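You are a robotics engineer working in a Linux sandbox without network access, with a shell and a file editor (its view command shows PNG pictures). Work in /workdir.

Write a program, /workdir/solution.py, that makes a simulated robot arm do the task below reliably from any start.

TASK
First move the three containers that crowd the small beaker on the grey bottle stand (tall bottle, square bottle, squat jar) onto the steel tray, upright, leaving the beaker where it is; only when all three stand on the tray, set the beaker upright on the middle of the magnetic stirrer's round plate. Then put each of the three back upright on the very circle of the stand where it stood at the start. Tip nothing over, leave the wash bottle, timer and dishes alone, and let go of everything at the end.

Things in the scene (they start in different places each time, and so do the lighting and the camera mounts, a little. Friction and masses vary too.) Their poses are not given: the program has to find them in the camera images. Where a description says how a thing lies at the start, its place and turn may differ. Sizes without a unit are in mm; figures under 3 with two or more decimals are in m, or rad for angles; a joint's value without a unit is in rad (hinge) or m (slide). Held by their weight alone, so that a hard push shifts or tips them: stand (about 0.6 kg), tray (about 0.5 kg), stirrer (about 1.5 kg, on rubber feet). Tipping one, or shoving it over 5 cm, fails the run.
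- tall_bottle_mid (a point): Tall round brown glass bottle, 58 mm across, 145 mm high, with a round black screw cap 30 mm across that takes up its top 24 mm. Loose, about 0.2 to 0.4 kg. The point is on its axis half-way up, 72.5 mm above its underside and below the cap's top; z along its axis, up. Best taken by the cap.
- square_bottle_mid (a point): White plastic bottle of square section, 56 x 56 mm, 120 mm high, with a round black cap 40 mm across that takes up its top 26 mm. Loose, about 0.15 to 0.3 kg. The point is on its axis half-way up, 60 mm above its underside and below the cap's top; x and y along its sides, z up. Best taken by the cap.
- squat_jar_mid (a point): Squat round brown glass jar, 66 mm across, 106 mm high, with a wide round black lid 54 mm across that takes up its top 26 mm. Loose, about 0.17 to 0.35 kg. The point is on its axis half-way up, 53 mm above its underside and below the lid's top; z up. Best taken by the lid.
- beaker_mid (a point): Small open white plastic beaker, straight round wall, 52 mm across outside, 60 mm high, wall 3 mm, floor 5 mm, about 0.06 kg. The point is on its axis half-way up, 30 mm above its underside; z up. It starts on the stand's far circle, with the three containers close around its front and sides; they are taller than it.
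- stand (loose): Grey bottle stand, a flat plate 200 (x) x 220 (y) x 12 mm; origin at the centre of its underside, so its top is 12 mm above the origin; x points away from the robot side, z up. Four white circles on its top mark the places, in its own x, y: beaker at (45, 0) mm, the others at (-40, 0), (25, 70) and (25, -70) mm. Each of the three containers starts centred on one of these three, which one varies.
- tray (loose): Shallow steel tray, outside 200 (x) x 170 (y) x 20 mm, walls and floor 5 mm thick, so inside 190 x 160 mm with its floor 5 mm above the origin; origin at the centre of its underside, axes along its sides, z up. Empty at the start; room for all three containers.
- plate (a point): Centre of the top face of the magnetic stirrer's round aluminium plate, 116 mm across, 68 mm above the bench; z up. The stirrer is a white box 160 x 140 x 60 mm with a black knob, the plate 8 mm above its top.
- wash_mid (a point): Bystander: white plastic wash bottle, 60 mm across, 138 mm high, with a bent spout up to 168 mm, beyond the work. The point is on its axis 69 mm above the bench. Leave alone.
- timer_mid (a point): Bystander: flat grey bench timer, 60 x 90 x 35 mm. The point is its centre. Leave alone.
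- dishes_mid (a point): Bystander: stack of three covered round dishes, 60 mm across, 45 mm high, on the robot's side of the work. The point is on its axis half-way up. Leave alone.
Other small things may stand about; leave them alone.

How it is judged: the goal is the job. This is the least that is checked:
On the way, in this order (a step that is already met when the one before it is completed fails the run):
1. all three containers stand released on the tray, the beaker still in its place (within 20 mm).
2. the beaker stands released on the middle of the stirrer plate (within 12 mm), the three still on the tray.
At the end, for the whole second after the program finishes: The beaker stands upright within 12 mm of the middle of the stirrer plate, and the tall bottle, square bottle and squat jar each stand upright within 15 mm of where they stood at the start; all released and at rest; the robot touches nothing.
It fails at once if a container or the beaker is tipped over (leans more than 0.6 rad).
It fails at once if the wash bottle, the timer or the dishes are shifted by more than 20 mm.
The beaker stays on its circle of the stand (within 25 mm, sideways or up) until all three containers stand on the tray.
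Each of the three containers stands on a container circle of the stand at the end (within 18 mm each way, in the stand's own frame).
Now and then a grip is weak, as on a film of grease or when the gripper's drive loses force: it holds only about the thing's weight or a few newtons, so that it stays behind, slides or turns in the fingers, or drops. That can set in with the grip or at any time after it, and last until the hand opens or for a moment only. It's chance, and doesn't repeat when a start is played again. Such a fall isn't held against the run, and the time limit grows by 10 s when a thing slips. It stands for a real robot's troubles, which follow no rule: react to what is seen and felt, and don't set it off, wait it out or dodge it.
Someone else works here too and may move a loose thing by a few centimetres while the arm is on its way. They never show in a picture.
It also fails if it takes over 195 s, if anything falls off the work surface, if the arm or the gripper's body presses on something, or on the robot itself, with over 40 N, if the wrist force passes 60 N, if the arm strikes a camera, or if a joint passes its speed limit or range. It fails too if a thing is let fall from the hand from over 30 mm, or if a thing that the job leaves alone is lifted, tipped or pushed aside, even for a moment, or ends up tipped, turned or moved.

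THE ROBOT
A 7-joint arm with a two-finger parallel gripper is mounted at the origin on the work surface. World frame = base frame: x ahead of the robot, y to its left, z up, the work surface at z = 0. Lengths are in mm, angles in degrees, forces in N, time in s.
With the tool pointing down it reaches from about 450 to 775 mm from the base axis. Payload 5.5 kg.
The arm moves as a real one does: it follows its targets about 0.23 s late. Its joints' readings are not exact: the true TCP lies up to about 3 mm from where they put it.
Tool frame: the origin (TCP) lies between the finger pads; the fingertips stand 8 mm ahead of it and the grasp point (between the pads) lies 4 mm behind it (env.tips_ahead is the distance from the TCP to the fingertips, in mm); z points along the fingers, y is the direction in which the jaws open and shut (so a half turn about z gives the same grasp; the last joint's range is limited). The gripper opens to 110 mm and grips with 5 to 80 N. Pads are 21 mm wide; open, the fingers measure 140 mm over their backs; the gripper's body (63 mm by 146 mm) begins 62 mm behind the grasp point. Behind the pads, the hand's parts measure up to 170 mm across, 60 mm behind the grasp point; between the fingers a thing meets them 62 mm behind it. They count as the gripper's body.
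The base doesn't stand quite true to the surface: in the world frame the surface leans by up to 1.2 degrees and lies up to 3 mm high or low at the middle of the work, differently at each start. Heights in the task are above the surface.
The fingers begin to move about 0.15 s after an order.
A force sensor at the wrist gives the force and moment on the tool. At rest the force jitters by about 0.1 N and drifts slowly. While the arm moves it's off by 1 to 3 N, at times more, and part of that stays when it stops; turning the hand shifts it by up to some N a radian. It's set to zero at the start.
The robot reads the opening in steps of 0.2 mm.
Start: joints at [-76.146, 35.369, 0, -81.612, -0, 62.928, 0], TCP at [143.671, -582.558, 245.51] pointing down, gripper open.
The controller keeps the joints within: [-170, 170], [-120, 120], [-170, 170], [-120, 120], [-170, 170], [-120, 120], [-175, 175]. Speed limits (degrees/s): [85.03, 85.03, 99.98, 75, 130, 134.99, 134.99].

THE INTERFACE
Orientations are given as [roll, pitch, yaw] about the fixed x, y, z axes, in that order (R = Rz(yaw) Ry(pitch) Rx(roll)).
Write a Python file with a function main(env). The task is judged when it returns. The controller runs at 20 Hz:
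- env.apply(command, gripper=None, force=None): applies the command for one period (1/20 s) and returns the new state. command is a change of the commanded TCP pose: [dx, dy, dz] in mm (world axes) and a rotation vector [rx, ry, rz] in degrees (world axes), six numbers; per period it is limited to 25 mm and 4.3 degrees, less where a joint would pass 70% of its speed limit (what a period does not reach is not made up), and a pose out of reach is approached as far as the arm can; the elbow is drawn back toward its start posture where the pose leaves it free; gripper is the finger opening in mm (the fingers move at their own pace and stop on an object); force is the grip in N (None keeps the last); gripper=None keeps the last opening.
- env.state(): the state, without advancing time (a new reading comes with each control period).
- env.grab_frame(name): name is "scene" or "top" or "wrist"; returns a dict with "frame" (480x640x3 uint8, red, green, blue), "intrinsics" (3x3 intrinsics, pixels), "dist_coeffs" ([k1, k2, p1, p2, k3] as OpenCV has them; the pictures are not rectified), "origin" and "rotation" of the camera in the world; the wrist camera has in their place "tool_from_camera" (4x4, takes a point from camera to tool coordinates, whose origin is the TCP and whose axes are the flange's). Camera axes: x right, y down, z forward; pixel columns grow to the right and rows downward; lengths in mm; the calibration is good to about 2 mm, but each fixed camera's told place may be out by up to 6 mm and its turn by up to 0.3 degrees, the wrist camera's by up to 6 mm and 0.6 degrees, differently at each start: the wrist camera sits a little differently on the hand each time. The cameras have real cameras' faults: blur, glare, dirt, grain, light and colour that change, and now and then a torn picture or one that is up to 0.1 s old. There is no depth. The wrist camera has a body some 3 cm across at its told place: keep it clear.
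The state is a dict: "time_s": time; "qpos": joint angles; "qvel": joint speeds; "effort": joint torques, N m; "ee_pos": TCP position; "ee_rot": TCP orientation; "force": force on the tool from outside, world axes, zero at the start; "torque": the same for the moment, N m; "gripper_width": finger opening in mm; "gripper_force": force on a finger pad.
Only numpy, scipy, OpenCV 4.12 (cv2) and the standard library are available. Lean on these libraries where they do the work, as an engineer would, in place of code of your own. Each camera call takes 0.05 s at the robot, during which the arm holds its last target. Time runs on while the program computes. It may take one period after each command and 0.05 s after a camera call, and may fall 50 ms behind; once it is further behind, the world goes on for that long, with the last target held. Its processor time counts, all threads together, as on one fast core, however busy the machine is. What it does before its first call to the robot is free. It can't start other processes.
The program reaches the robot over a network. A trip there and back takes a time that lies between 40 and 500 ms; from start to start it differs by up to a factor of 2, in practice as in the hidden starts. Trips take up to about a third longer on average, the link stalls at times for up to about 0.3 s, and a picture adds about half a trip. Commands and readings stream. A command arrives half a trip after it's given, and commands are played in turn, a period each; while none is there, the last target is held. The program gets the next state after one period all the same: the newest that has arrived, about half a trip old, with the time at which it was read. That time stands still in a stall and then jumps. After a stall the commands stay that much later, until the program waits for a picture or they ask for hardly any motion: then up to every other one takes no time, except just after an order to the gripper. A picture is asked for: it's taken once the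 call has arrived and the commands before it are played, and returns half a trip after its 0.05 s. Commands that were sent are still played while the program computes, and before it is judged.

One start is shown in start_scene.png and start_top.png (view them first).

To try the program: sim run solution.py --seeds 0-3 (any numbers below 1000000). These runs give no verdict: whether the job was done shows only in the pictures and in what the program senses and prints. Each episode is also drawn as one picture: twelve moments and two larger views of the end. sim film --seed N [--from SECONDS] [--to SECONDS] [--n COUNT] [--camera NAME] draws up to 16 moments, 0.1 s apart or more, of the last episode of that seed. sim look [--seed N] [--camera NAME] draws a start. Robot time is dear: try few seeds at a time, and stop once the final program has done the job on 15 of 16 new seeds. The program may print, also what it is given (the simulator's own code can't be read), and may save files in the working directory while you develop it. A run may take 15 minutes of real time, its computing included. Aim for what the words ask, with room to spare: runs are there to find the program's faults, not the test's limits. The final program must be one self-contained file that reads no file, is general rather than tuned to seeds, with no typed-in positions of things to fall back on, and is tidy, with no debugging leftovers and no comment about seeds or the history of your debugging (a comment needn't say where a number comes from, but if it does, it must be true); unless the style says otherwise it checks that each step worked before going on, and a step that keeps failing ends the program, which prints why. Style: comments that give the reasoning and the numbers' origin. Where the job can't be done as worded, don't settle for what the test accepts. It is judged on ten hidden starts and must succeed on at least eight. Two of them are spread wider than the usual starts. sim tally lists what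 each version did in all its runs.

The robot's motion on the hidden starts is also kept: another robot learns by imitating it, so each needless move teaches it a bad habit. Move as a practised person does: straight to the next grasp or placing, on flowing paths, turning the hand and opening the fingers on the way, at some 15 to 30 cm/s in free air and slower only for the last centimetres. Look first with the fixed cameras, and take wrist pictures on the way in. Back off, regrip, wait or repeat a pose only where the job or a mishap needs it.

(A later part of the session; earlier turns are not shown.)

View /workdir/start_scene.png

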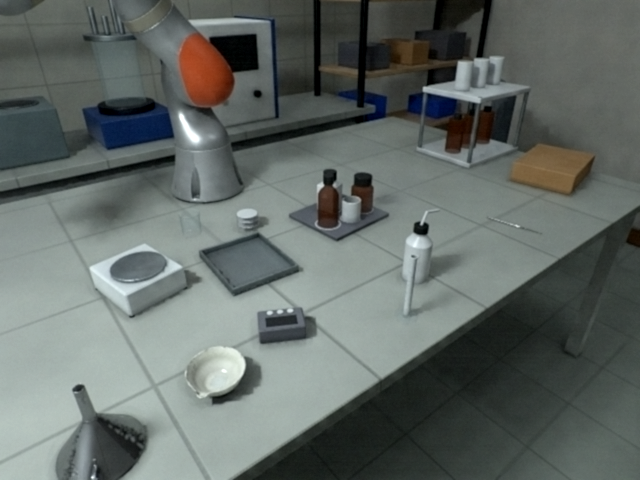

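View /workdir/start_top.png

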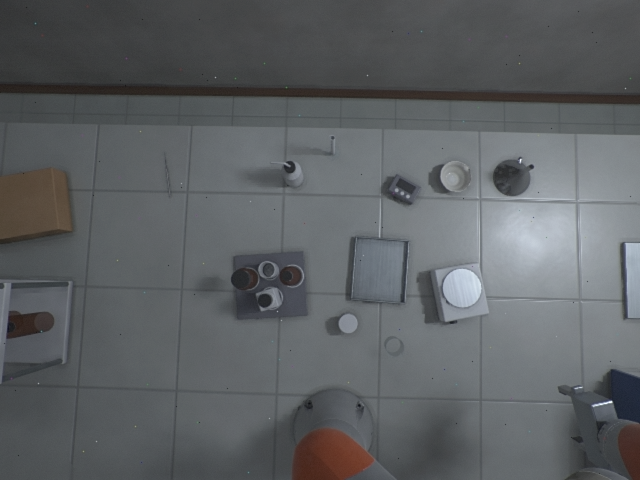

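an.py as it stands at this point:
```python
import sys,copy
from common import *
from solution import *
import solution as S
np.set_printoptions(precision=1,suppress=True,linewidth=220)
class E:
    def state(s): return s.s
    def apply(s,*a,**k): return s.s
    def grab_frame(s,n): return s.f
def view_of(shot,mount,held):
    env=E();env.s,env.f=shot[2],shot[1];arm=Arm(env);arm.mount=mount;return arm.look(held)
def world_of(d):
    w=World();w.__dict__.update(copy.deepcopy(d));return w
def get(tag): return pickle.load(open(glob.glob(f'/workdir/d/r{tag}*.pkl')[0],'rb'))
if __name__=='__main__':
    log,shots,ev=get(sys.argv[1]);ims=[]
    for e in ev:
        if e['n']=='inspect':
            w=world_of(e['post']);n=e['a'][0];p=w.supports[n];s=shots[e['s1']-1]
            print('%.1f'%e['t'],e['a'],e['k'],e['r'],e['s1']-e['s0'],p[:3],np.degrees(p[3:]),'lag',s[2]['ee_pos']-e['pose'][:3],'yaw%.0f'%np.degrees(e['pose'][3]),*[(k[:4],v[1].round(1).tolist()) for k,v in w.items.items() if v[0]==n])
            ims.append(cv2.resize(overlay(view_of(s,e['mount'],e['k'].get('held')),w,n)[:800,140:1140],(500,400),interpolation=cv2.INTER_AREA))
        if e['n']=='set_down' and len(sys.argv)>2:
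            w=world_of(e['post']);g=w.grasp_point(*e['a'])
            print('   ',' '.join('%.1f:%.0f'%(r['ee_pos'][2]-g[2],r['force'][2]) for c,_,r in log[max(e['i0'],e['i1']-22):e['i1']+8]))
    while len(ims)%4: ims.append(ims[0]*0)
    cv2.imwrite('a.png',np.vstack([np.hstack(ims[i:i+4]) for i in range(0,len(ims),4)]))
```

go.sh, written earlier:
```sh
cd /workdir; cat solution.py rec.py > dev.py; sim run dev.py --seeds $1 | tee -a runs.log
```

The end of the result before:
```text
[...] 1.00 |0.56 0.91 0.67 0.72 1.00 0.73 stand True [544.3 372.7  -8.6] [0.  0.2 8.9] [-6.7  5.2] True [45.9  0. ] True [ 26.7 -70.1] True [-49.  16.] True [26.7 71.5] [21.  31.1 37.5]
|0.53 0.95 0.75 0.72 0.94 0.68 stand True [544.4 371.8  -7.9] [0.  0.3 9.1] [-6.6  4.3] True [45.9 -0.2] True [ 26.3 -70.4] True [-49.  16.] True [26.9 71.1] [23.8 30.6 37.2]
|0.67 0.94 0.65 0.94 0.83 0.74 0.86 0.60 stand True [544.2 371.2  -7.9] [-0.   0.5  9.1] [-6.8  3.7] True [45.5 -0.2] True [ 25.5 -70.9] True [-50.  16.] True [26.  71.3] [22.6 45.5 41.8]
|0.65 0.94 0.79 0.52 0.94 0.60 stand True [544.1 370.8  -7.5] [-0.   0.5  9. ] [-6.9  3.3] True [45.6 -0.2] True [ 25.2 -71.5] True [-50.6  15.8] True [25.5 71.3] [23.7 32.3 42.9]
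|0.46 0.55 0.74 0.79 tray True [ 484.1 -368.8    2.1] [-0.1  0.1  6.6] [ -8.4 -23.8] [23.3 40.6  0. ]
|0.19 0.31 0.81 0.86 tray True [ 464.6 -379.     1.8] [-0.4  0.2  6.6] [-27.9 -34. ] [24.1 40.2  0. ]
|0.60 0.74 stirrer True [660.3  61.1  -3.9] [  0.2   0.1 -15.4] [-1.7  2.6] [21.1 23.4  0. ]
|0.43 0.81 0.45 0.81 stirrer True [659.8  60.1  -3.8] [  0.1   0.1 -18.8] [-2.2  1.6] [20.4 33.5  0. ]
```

```bash
cd /workdir; bash go.sh 1-4; cat > t11.py <<'E'
from an import *
R={}
def scan(v,p,mk,xs,key):
    sc=[]
    for x in xs:
        o=mk(x);sc.append(v.agreement(o,p,np.zeros((1,3)),'crisp')[0])
    R.setdefault(key,(xs,[]))[1].append(sc)
for f in glob.glob('d/r*.pkl'):
    log,shots,ev=pickle.load(open(f,'rb'))
    for e in ev:
        if e['n']!='inspect' or not e['r']: continue
        n=e['a'][0]
        if n=='tray':continue
        w=world_of(e['post']);v=view_of(shots[e['s1']-1],e['mount'],e['k'].get('held'));p=w.supports[n]
        if n=='stand':
            scan(v,p,lambda r:np.vstack([ring(r,12,40,c) for c in CIRCLES]),np.arange(31,38,.25),'ring')
            scan(v,p,lambda r:ring(r,12,40,BEAKER_CIRCLE),np.arange(24,32,.25),'bring')
            scan(v,p,lambda r:rectangle(200+2*r,220+2*r,12),np.arange(-3,3,.25),'edge')
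        else:
            scan(v,p,lambda r:line((r,-60,57),(r,60,57),30),np.arange(64,76,.5),'far')
            scan(v,p,lambda r:line((-r,-60,57),(-r,60,57),30),np.arange(84,96,.5),'near')
            scan(v,p,lambda r:np.vstack([line((-70,s*r,57),(60,s*r,57),30) for s in(1,-1)]),np.arange(64,76,.5),'side')
for k,(xs,s) in R.items(): print(k,' '.join('%.2f:%d'%(x,100*m) for x,m in zip(xs,np.mean(s,0))))
E
python3 t11.py
```

```text
seed 1: ran (62.37 s, 1.83 s of it while the program computed)
  peaks (forces smoothed over 0.04 s; joint_speed as a share of its limit): {'wrist_N': 26.23, 'joint_speed': 0.52}
  printed:
    46.3 s: the beaker did not come down where it should
    50.0 s: the beaker did not come down where it should
    53.7 s: the beaker did not come down where it should
    57.4 s: the beaker did not come down where it should
    60.9 s: the beaker did not come down where it should
    Stopped: the beaker cannot be set down on the stirrer.
    rec 466_25_1234
seed 2: ran (72.22 s, 2.11 s of it while the program computed)
  peaks (forces smoothed over 0.04 s; joint_speed as a share of its limit): {'wrist_N': 26.2, 'joint_speed': 0.6}; upsets: ['tray was moved 19 mm at 9.6 s']
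  printed:
    12.1 s: the tall bottle did not come down where it should
    Done.
    rec 453_23_1237
seed 3: ran (66.8 s, 2.2 s of it while the program computed)
  peaks (forces smoothed over 0.04 s; joint_speed as a share of its limit): {'wrist_N': 28.83, 'joint_speed': 0.59}; upsets: ['tray was moved 25 mm at 8.3 s']
  printed:
    The tall bottle starts 31 mm off its circle and goes back 20 mm off it.
    49.6 s: the squat jar did not come down where it should
    53.5 s: the squat jar did not come down where it should
    57.4 s: the squat jar did not come down where it should
    61.3 s: the squat jar did not come down where it should
    65.3 s: the squat jar did not come down where it should
    Stopped: the squat jar cannot be set down on the stand.
    rec 446_16_1234
seed 4: ran (70.98 s, 2.0 s of it while the program computed)
  peaks (forces smoothed over 0.04 s; joint_speed as a share of its limit): {'wrist_N': 24.79, 'joint_speed': 0.58}
  printed:
    37.6 s: the beaker did not come down where it should
    Done.
    rec 462_14_1240
seed 1 drawn, picture: /workdir/pics/film_25_1.png
seed 2 drawn, picture: /workdir/pics/film_25_2.png
seed 3 drawn, picture: /workdir/pics/film_25_3.png
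seed 4 drawn, picture: /workdir/pics/film_25_4.png
4 run
ring 31.00:7 31.25:8 31.50:10 31.75:12 32.00:14 32.25:17 32.50:19 32.75:20 33.00:20 33.25:19 33.50:17 33.75:14 34.00:12 34.25:10 34.50:9 34.75:9 35.00:10 35.25:12 35.50:15 35.75:17 36.00:19 36.25:20 36.50:19 36.75:18 37.00:15 37.25:12 37.50:10 37.75:7
bring 24.00:9 24.25:10 24.50:13 24.75:16 25.00:20 25.25:23 25.50:26 25.75:28 26.00:28 26.25:26 26.50:23 26.75:19 27.00:15 27.25:12 27.50:10 27.75:9 28.00:10 28.25:12 28.50:16 28.75:20 29.00:24 29.25:27 29.50:28 29.75:27 30.00:25 30.25:21 30.50:16 30.75:12 31.00:9 31.25:6 31.50:4 31.75:3
edge -3.00:2 -2.75:2 -2.50:2 -2.25:2 -2.00:3 -1.75:4 -1.50:4 -1.25:6 -1.00:7 -0.75:9 -0.50:11 -0.25:12 0.00:12 0.25:12 0.50:11 0.75:9 1.00:7 1.25:5 1.50:4 1.75:3 2.00:3 2.25:3 2.50:3 2.75:3
far 64.00:7 64.50:10 65.00:13 65.50:12 66.00:10 66.50:9 67.00:11 67.50:17 68.00:20 68.50:15 69.00:9 69.50:5 70.00:2 70.50:2 71.00:2 71.50:4 72.00:4 72.50:2 73.00:1 73.50:1 74.00:1 74.50:1 75.00:1 75.50:1
near 84.00:0 84.50:2 85.00:2 85.50:2 86.00:1 86.50:2 87.00:4 87.50:10 88.00:13 88.50:11 89.00:8 89.50:6 90.00:5 90.50:4 91.00:4 91.50:4 92.00:4 92.50:3 93.00:2 93.50:0 94.00:0 94.50:0 95.00:0 95.50:0
side 64.00:3 64.50:3 65.00:2 65.50:4 66.00:5 66.50:6 67.00:5 67.50:5 68.00:4 68.50:4 69.00:5 69.50:11 70.00:17 70.50:11 71.00:4 71.50:2 72.00:1 72.50:1 73.00:1 73.50:1 74.00:1 74.50:0 75.00:0 75.50:0
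```

```bash
cd /workdir; python3 an.py 466_25 1 | cut -c1-330 | tail -22; cp a.png b.png;  python3 an.py 446_16 1 | cut -c1-330| tail -22; python3 an.py 462_14 1| cut -c1-330| grep -A2 stirrer;  python3 an.py 453_23 1| cut -c1-330| head -12
```

```text
22.9 ['tray'] {'held': 'square bottle'} True 1 [443.9 364.4  -1.3] [ 0.3  0.4 -1.9] lag [-0.1 -0.   0.3] yaw104 ('tall', [5.7, 38.7])
    33.0:-1 29.8:-1 26.8:-2 23.7:-2 18.8:-2 15.3:-2 12.2:-2 9.9:-2 7.5:-2 5.1:-2 3.4:-2 2.0:-2 1.1:-2 -1.2:-2 -1.3:-2 -1.4:-2 -1.4:-2 -1.5:-2 -1.7:-2 -1.9:-1 -2.2:-1 -2.5:4 -2.7:13 -2.9:18 -3.1:24 -3.2:24 -3.7:23 -4.1:0 -4.6:0 -4.8:0
27.9 ['stand', 'squat jar'] {} True 1 [ 443.5 -399.    -3.9] [ 0.1  0.1 14.9] lag [-0.1  1.4  0. ] yaw131 ('beak', [61.4, -3.7]) ('squa', [26.3, -72.3])
33.7 ['tray'] {'held': 'squat jar'} True 1 [444.4 365.8  -1.2] [ 0.3  0.4 -2.2] lag [-0.1 -0.8  0.9] yaw131 ('tall', [5.7, 38.7]) ('squa', [-47.5, -30.9])
35.1 ['tray'] {'held': 'squat jar'} True 1 [444.8 364.4  -1.2] [ 0.3  0.4 -2.1] lag [-0.1 -0.1  0.2] yaw131 ('tall', [5.7, 38.7]) ('squa', [-47.5, -30.9])
    31.0:-2 28.2:-2 22.7:-4 18.5:-3 16.1:-3 12.4:-3 9.2:-3 7.3:-3 5.2:-3 3.5:-3 1.8:-3 0.8:-4 -1.4:-3 -1.5:-3 -1.5:-3 -1.6:-3 -1.7:-3 -1.8:-3 -2.0:-3 -2.2:-3 -2.5:-2 -2.7:12 -2.9:14 -3.1:20 -3.3:25 -3.6:24 -3.8:25 -4.1:25 -5.0:0 -5.2:0
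39.9 ['stand', 'beaker'] {} True 1 [ 442.4 -403.1   -3.4] [ 0.1  0.2 14.8] lag [0.1 5.8 0.3] yaw131 ('beak', [61.0, -3.1])
43.8 ['stirrer'] {'held': 'beaker'} True 1 [525.4 -73.5   4.6] [0.  0.2 0.5] lag [-0.  -3.3 -0.3] yaw131
45.2 ['stirrer'] {'held': 'beaker'} True 1 [526.2 -77.    4.7] [0.  0.2 0.6] lag [-0.  -0.   0.4] yaw131
    -1.4:-0 -1.5:-0 -1.5:-0 -1.5:-0 -1.6:-0 -1.8:-0 -2.0:-0 -2.3:-0 -2.6:-0 -3.0:-0 -3.4:-0 -3.6:-0 -4.1:-0 -4.4:-0 -4.7:-0 -5.2:-0 -5.6:-0 -5.8:-0 -6.3:-0 -6.3:-0 -7.0:-0 -7.5:-0 -7.8:11 -7.9:17 -8.0:25 -8.3:25 -8.5:25 -8.8:24 -9.0:23 -9.0:17
47.5 ['stirrer'] {'held': 'beaker'} True 1 [525.7 -77.3   4.7] [0.  0.2 0.5] lag [-0.   0.3 -2.1] yaw131
48.9 ['stirrer'] {'held': 'beaker'} True 1 [525.8 -77.4   4.6] [0.  0.2 0.8] lag [-0.   0.   0.4] yaw131
    -1.2:-0 -1.2:-0 -1.3:-0 -1.4:-0 -1.5:-0 -1.7:-0 -1.9:-0 -2.1:0 -2.2:-0 -2.2:-0 -3.2:-0 -3.6:-0 -3.8:-0 -4.2:-0 -4.4:-0 -4.7:-0 -5.0:-0 -5.4:-0 -5.8:0 -6.0:-0 -6.4:-0 -6.9:-0 -7.3:-0 -7.7:-0 -8.1:0 -8.5:-0 -8.8:15 -8.9:22 -9.0:25 -8.8:13
51.1 ['stirrer'] {'held': 'beaker'} True 1 [525.7 -77.2   4.6] [ 0.   0.2 -2.6] lag [ 0.1 -0.  -2.2] yaw131
52.6 ['stirrer'] {'held': 'beaker'} True 1 [525.7 -77.4   4.5] [0.  0.2 0.7] lag [-0.   0.   0.4] yaw131
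    -1.2:-0 -1.3:-0 -1.3:-0 -1.3:-0 -1.4:-0 -1.4:-0 -1.4:-0 -1.5:-0 -1.6:-0 -1.7:-0 -2.0:-0 -2.3:-0 -2.5:-0 -2.9:-0 -3.2:-0 -3.7:-0 -4.0:-0 -4.4:-0 -4.7:-0 -5.1:-0 -5.4:-0 -6.1:-0 -6.3:-0 -6.9:-0 -6.9:-0 -6.9:-0 -8.0:-0 -8.4:-0 -8.7:16 -8.8:25
54.9 ['stirrer'] {'held': 'beaker'} True 1 [526.1 -77.1   4.4] [0.  0.2 0.7] lag [ 0.1  0.  -3.1] yaw131
56.3 ['stirrer'] {'held': 'beaker'} True 1 [525.7 -77.4   4.3] [0.  0.2 0.8] lag [-0.  -0.   0.4] yaw131
    -1.2:-0 -1.2:-0 -1.3:-0 -1.4:-0 -1.5:-0 -1.7:-0 -1.8:-0 -2.1:-0 -2.3:-0 -2.8:-0 -3.0:-0 -3.5:0 -3.8:-0 -4.3:-0 -4.4:-0 -5.0:-0 -5.4:-0 -5.7:-0 -6.1:-0 -6.6:-1 -7.0:-1 -7.4:-0 -7.7:-0 -8.1:-0 -8.5:8 -8.7:16 -8.8:24 -8.9:25 -8.9:20 -8.5:-1
58.5 ['stirrer'] {'held': 'beaker'} True 1 [525.6 -77.2   4.3] [0.  0.2 0.5] lag [ 0.  -0.  -1.4] yaw131
59.8 ['stirrer'] {'held': 'beaker'} True 1 [525.7 -77.4   4.2] [0.  0.2 0.7] lag [-0.  -0.   0.7] yaw131
    -1.0:-0 -1.1:-0 -1.3:-0 -1.3:-0 -1.5:-0 -1.6:-1 -1.9:-0 -2.2:-0 -2.5:-0 -2.8:-0 -3.2:-0 -3.5:-1 -3.8:-1 -4.2:-0 -4.7:-0 -5.0:-1 -5.4:-0 -5.9:-0 -6.3:-0 -6.7:-0 -6.9:-0 -7.4:-0
30.7 ['tray'] {'held': 'squat jar'} True 1 [614.9 257.   -3.1] [ 0.7 -0.5 -6.6] lag [ 0.6 -0.1  1.5] yaw128 ('tall', [6.9, 38.6]) ('squa', [-46.0, -30.5])
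    40.6:-2 40.4:-3 40.2:-2 40.0:-2 40.0:-2 39.5:-2 38.6:-2 37.2:-2 35.3:-2 34.2:-2 31.1:-2 27.4:-2 24.4:-2 20.2:-3 17.3:-2 13.0:-3 10.6:25 8.8:26 6.5:25 5.0:25 3.5:25 2.3:24 -0.2:25 -0.3:28 -0.3:28 -0.3:26 -0.4:28 -0.9:-0 -1.0:-0 -1.5:-0
34.4 ['stand', 'beaker'] {} True 1 [ 423.5 -255.3    0.8] [0.2 0.2 2.8] lag [0.6 1.4 0.3] yaw128 ('beak', [43.9, -3.5])
38.1 ['stirrer'] {'held': 'beaker'} True 1 [495.8  38.1   0.5] [-0.  -0.  -0.8] lag [-0.1 -4.  -0.3] yaw128
39.6 ['stirrer'] {'held': 'beaker'} True 1 [494.8  35.8   0.4] [-0.  -0.  -0.2] lag [ 0.2 -0.3  0.8] yaw128
    39.6:-1 39.6:-1 39.6:-1 39.5:-1 39.3:-1 38.9:0 38.0:0 36.4:0 35.1:0 31.7:-0 29.6:-0 26.8:-0 21.4:-1 18.5:-1 15.1:-1 11.5:-0 9.3:-0 6.9:-1 4.9:-1 3.4:27 2.5:25 1.4:25 -0.6:26 -0.7:29 -0.7:27 -0.8:27 -0.7:28 -1.0:0 -1.2:-0 -1.3:0
42.2 ['tray', 'squat jar'] {} True 1 [615.6 258.1  -3.1] [ 0.7 -0.5 -6.6] lag [-0.5 -0.6  1.6] yaw128 ('tall', [6.9, 38.6]) ('squa', [-46.0, -30.5]) ('squa', [41.9, -25.9])
47.1 ['stand'] {'held': 'squat jar'} True 1 [ 423.8 -251.1    0.7] [0.2 0.2 2.3] lag [0.3 0.8 1.1] yaw137
48.5 ['stand'] {'held': 'squat jar'} True 1 [ 427.7 -249.9    0.6] [0.2 0.2 1.6] lag [-0.1  0.   0.3] yaw137
    -1.3:-2 -1.4:-2 -1.4:-2 -1.5:-2 -1.5:-2 -1.6:-2 -1.9:-2 -2.2:-2 -2.5:-2 -2.8:-3 -3.1:-3 -3.5:-2 -3.8:-2 -4.2:-2 -4.5:-2 -5.0:-2 -5.4:-2 -5.9:-2 -6.1:-2 -6.5:-2 -7.0:-2 -7.4:-2 -7.8:-2 -8.2:-2 -8.6:-2 -9.0:-2 -9.4:2 -9.4:6 -9.2:-3 -8.7:-3
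51.0 ['stand'] {'held': 'squat jar'} True 1 [ 424.3 -249.8    0.7] [0.2 0.2 1.7] lag [-0.2 -0.   0.1] yaw137
52.5 ['stand'] {'held': 'squat jar'} True 1 [ 424.3 -249.8    0.5] [0.2 0.2 2.5] lag [-0.1  0.   0.4] yaw137
    -1.3:-3 -1.4:-3 -1.4:-2 -1.4:-2 -1.5:-2 -1.7:-2 -1.8:-2 -2.1:-2 -2.4:-2 -2.6:-2 -2.9:-2 -3.5:-2 -3.7:-2 -4.2:-2 -4.6:-3 -5.1:-3 -5.5:-3 -5.8:-2 -6.2:-2 -6.5:-2 -7.0:-2 -7.1:-2 -7.7:-3 -8.2:-2 -8.6:-2 -8.7:-2 -9.3:7 -9.3:8 -9.2:2 -8.5:-3
54.9 ['stand'] {'held': 'squat jar'} True 1 [ 424.3 -248.5    0.4] [0.2 0.1 2.4] lag [-0.1 -0.  -0. ] yaw137
56.3 ['stand'] {'held': 'squat jar'} True 1 [ 424.3 -249.5    0.4] [0.2 0.1 2.6] lag [-0.1  0.   0.4] yaw137
    -1.4:-2 -1.4:-3 -1.4:-3 -1.5:-2 -1.6:-2 -1.8:-2 -2.0:-3 -2.3:-2 -2.6:-3 -2.9:-2 -3.0:-3 -3.6:-3 -4.0:-2 -4.3:-2 -4.7:-3 -5.0:-3 -5.4:-2 -5.9:-2 -6.3:-3 -6.5:-2 -7.0:-3 -7.3:-2 -7.8:-2 -8.1:-3 -8.5:-2 -8.9:-2 -9.2:10 -9.3:17 -9.1:6 -8.5:-4
58.8 ['stand'] {'held': 'squat jar'} True 1 [ 424.4 -248.6    0.3] [0.2 0.1 2.3] lag [-0.1  0.  -0. ] yaw137
60.2 ['stand'] {'held': 'squat jar'} True 1 [ 424.3 -249.5    0.2] [0.2 0.1 2.6] lag [-0.1  0.   0.3] yaw137
    -1.4:-2 -1.4:-3 -1.4:-3 -1.4:-2 -1.5:-3 -1.7:-2 -1.9:-2 -2.1:-3 -2.4:-3 -2.8:-2 -3.1:-2 -3.2:-2 -3.6:-2 -4.2:-2 -4.6:-3 -5.0:-2 -5.4:-2 -5.7:-2 -6.2:-2 -6.5:-2 -6.8:-2 -7.3:-2 -7.3:-2 -7.3:-2 -7.3:-2 -8.9:2 -9.1:14 -9.1:21 -9.2:21 -9.4:20
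62.8 ['stand'] {'held': 'squat jar'} True 1 [ 424.4 -248.7    0.2] [0.2 0.1 2.3] lag [-0.  0. -0.] yaw137
64.3 ['stand'] {'held': 'squat jar'} True 1 [ 421.  -250.     0.1] [0.3 0.1 2.9] lag [-0.1 -0.   0.3] yaw137
    -1.5:-3 -1.5:-2 -1.5:-2 -1.5:-2 -1.6:-2 -1.8:-2 -1.9:-2 -2.3:-2 -2.5:-3 -2.8:-3 -3.2:-3 -3.6:-2 -3.9:-2 -4.2:-2 -4.6:-3 -5.1:-2 -5.5:-2 -5.7:-2 -6.1:-2 -6.7:-3 -6.7:-3 -7.5:-2
36.0 ['stirrer'] {'held': 'beaker'} True 1 [444.4 407.2  -4.6] [ 0.1  0.  -3.5] lag [ 1.9 -5.1 -0.5] yaw188
37.6 ['stirrer'] {'held': 'beaker'} True 1 [446.5 400.7  -4.4] [ 0.1  0.  -3.3] lag [0.5 0.3 0.9] yaw188
    44.3:-0 44.0:-0 43.4:0 42.6:0 41.0:1 38.3:0 35.3:0 32.5:0 28.0:-1 24.1:-1 21.5:-1 17.8:-0 13.2:-1 11.7:-1 8.1:-1 5.4:-1 3.8:22 2.7:22 1.8:22 1.3:22 0.6:22 0.5:23 -0.8:24 -0.8:24 -0.8:23 -0.8:22 -0.7:13 -0.5:2 0.5:-2 2.4:-2
38.6 ['stirrer'] {'held': 'beaker'} True 1 [446.4 400.9  -4.3] [ 0.1  0.  -3.8] lag [-0.1  0.5 -1.5] yaw188
39.9 ['stirrer'] {'held': 'beaker'} True 1 [446.6 401.2  -4.1] [ 0.1  0.  -3.8] lag [0.  0.1 0.7] yaw188
    39.1:-1 39.3:-1 39.4:-1 39.4:-1 39.4:-1 38.4:-0 37.4:-0 36.0:0 34.3:0 31.2:0 28.0:-0 23.8:-1 20.7:-1 16.5:-1 14.9:-0 10.3:-1 8.1:-1 5.5:-1 4.2:-1 2.6:-1 1.3:-0 0.2:-1 -1.0:16 -0.9:17 -1.0:18 -1.0:19 -1.3:-0 -1.3:-0 -1.3:-0 -1.6:0
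44.0 ['tray', 'squat jar'] {} True 1 [ 625.1 -331.9    1. ] [ 0.1 -0.  -6. ] lag [-0.7  2.4 -0.1] yaw188 ('tall', [6.4, -37.5]) ('squa', [-46.7, 31.0]) ('squa', [48.5, 31.9])
5.5 ['stand', 'tall bottle'] {} True 1 [464.7  42.6  -3.6] [  0.7  -0.1 -14.7] lag [-0.7 -1.3  0. ] yaw104 ('beak', [45.0, -0.9]) ('tall', [25.0, 68.9]) ('squa', [22.5, -72.5]) ('squa', [-40.1, -0.8])
10.0 ['tray'] {'held': 'tall bottle'} True 1 [ 677.  -283.1   -5. ] [-0.1 -0.  -8.1] lag [-0.5  1.   1.1] yaw104
11.7 ['tray'] {'held': 'tall bottle'} True 1 [ 662.  -280.4   -4.9] [-0.  -0.  -8.3] lag [-0.1  0.1  0.2] yaw104
    33.2:-3 29.7:-3 26.5:-3 23.6:-3 20.2:-3 16.9:-3 14.8:-3 11.3:-4 8.3:-3 5.7:-4 5.0:-3 2.5:-4 1.4:-4 0.4:-4 -1.5:-3 -1.6:-3 -1.6:-3 -1.7:-3 -1.8:-3 -2.0:-3 -2.3:-3 -2.5:4 -2.6:6 -2.7:11 -2.8:17 -2.8:21 -2.9:21 -2.8:15 -2.7:5 -2.0:-5
13.5 ['tray'] {'held': 'tall bottle'} True 1 [ 662.  -280.3   -4.9] [-0.  -0.  -8.1] lag [ 0.1 -0.   0.5] yaw104
14.8 ['tray'] {'held': 'tall bottle'} True 1 [ 661.9 -280.5   -4.8] [-0.  -0.  -8.2] lag [-0.2  0.   0.2] yaw104
    30.5:-3 27.6:-3 23.9:-3 20.2:-3 16.6:-4 13.3:-4 10.3:-4 8.5:-4 5.4:-4 4.1:-4 1.8:-4 1.2:-4 0.1:-4 -1.6:-4 -1.7:-4 -1.7:-3 -1.7:-3 -1.9:-3 -2.0:-3 -2.3:-3 -2.7:-2 -2.8:4 -2.9:9 -3.0:14 -3.1:21 -3.2:23 -3.3:24 -4.0:0 -4.8:-0 -4.9:0
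18.1 ['stand', 'square bottle'] {} True 1 [463.6  44.   -3.6] [  0.7  -0.1 -14.7] lag [ 2.9 -3.6  0.1] yaw104 ('beak', [45.0, -0.9]) ('squa', [23.6, -70.4]) ('squa', [-40.1, -0.8])
21.8 ['tray'] {'held': 'square bottle'} True 1 [ 661.1 -281.    -4.8] [-0.  -0.  -8.6] lag [-0.6  0.8  1.2] yaw104 ('tall', [6.1, -36.7])
23.1 ['tray'] {'held': 'square bottle'} True 1 [ 663.4 -280.7   -4.8] [-0.  -0.  -8.4] lag [-0.1 -0.   0.3] yaw104 ('tall', [6.1, -36.7])
    38.3:-1 36.1:-1 34.2:-2 30.4:-1 27.7:-1 24.3:-2 20.0:-3 18.3:-3 13.9:-2 10.9:-2 8.7:-3 6.0:-2 4.1:-2 2.5:-2 1.1:-2 0.7:-2 -1.3:-2 -1.3:-2 -1.4:-2 -1.5:-2 -1.6:-2 -1.8:2 -1.9:8 -2.0:9 -2.2:14 -2.3:23 -2.4:25 -2.9:0 -3.4:-0 -3.6:0
26.1 ['stand', 'squat jar'] {} True 1 [462.8  42.   -3.7] [  0.7  -0.1 -15.5] lag [ 2.5 -3.2 -0.1] yaw38 ('beak', [45.0, -0.9]) ('squa', [-41.3, 0.6])
```

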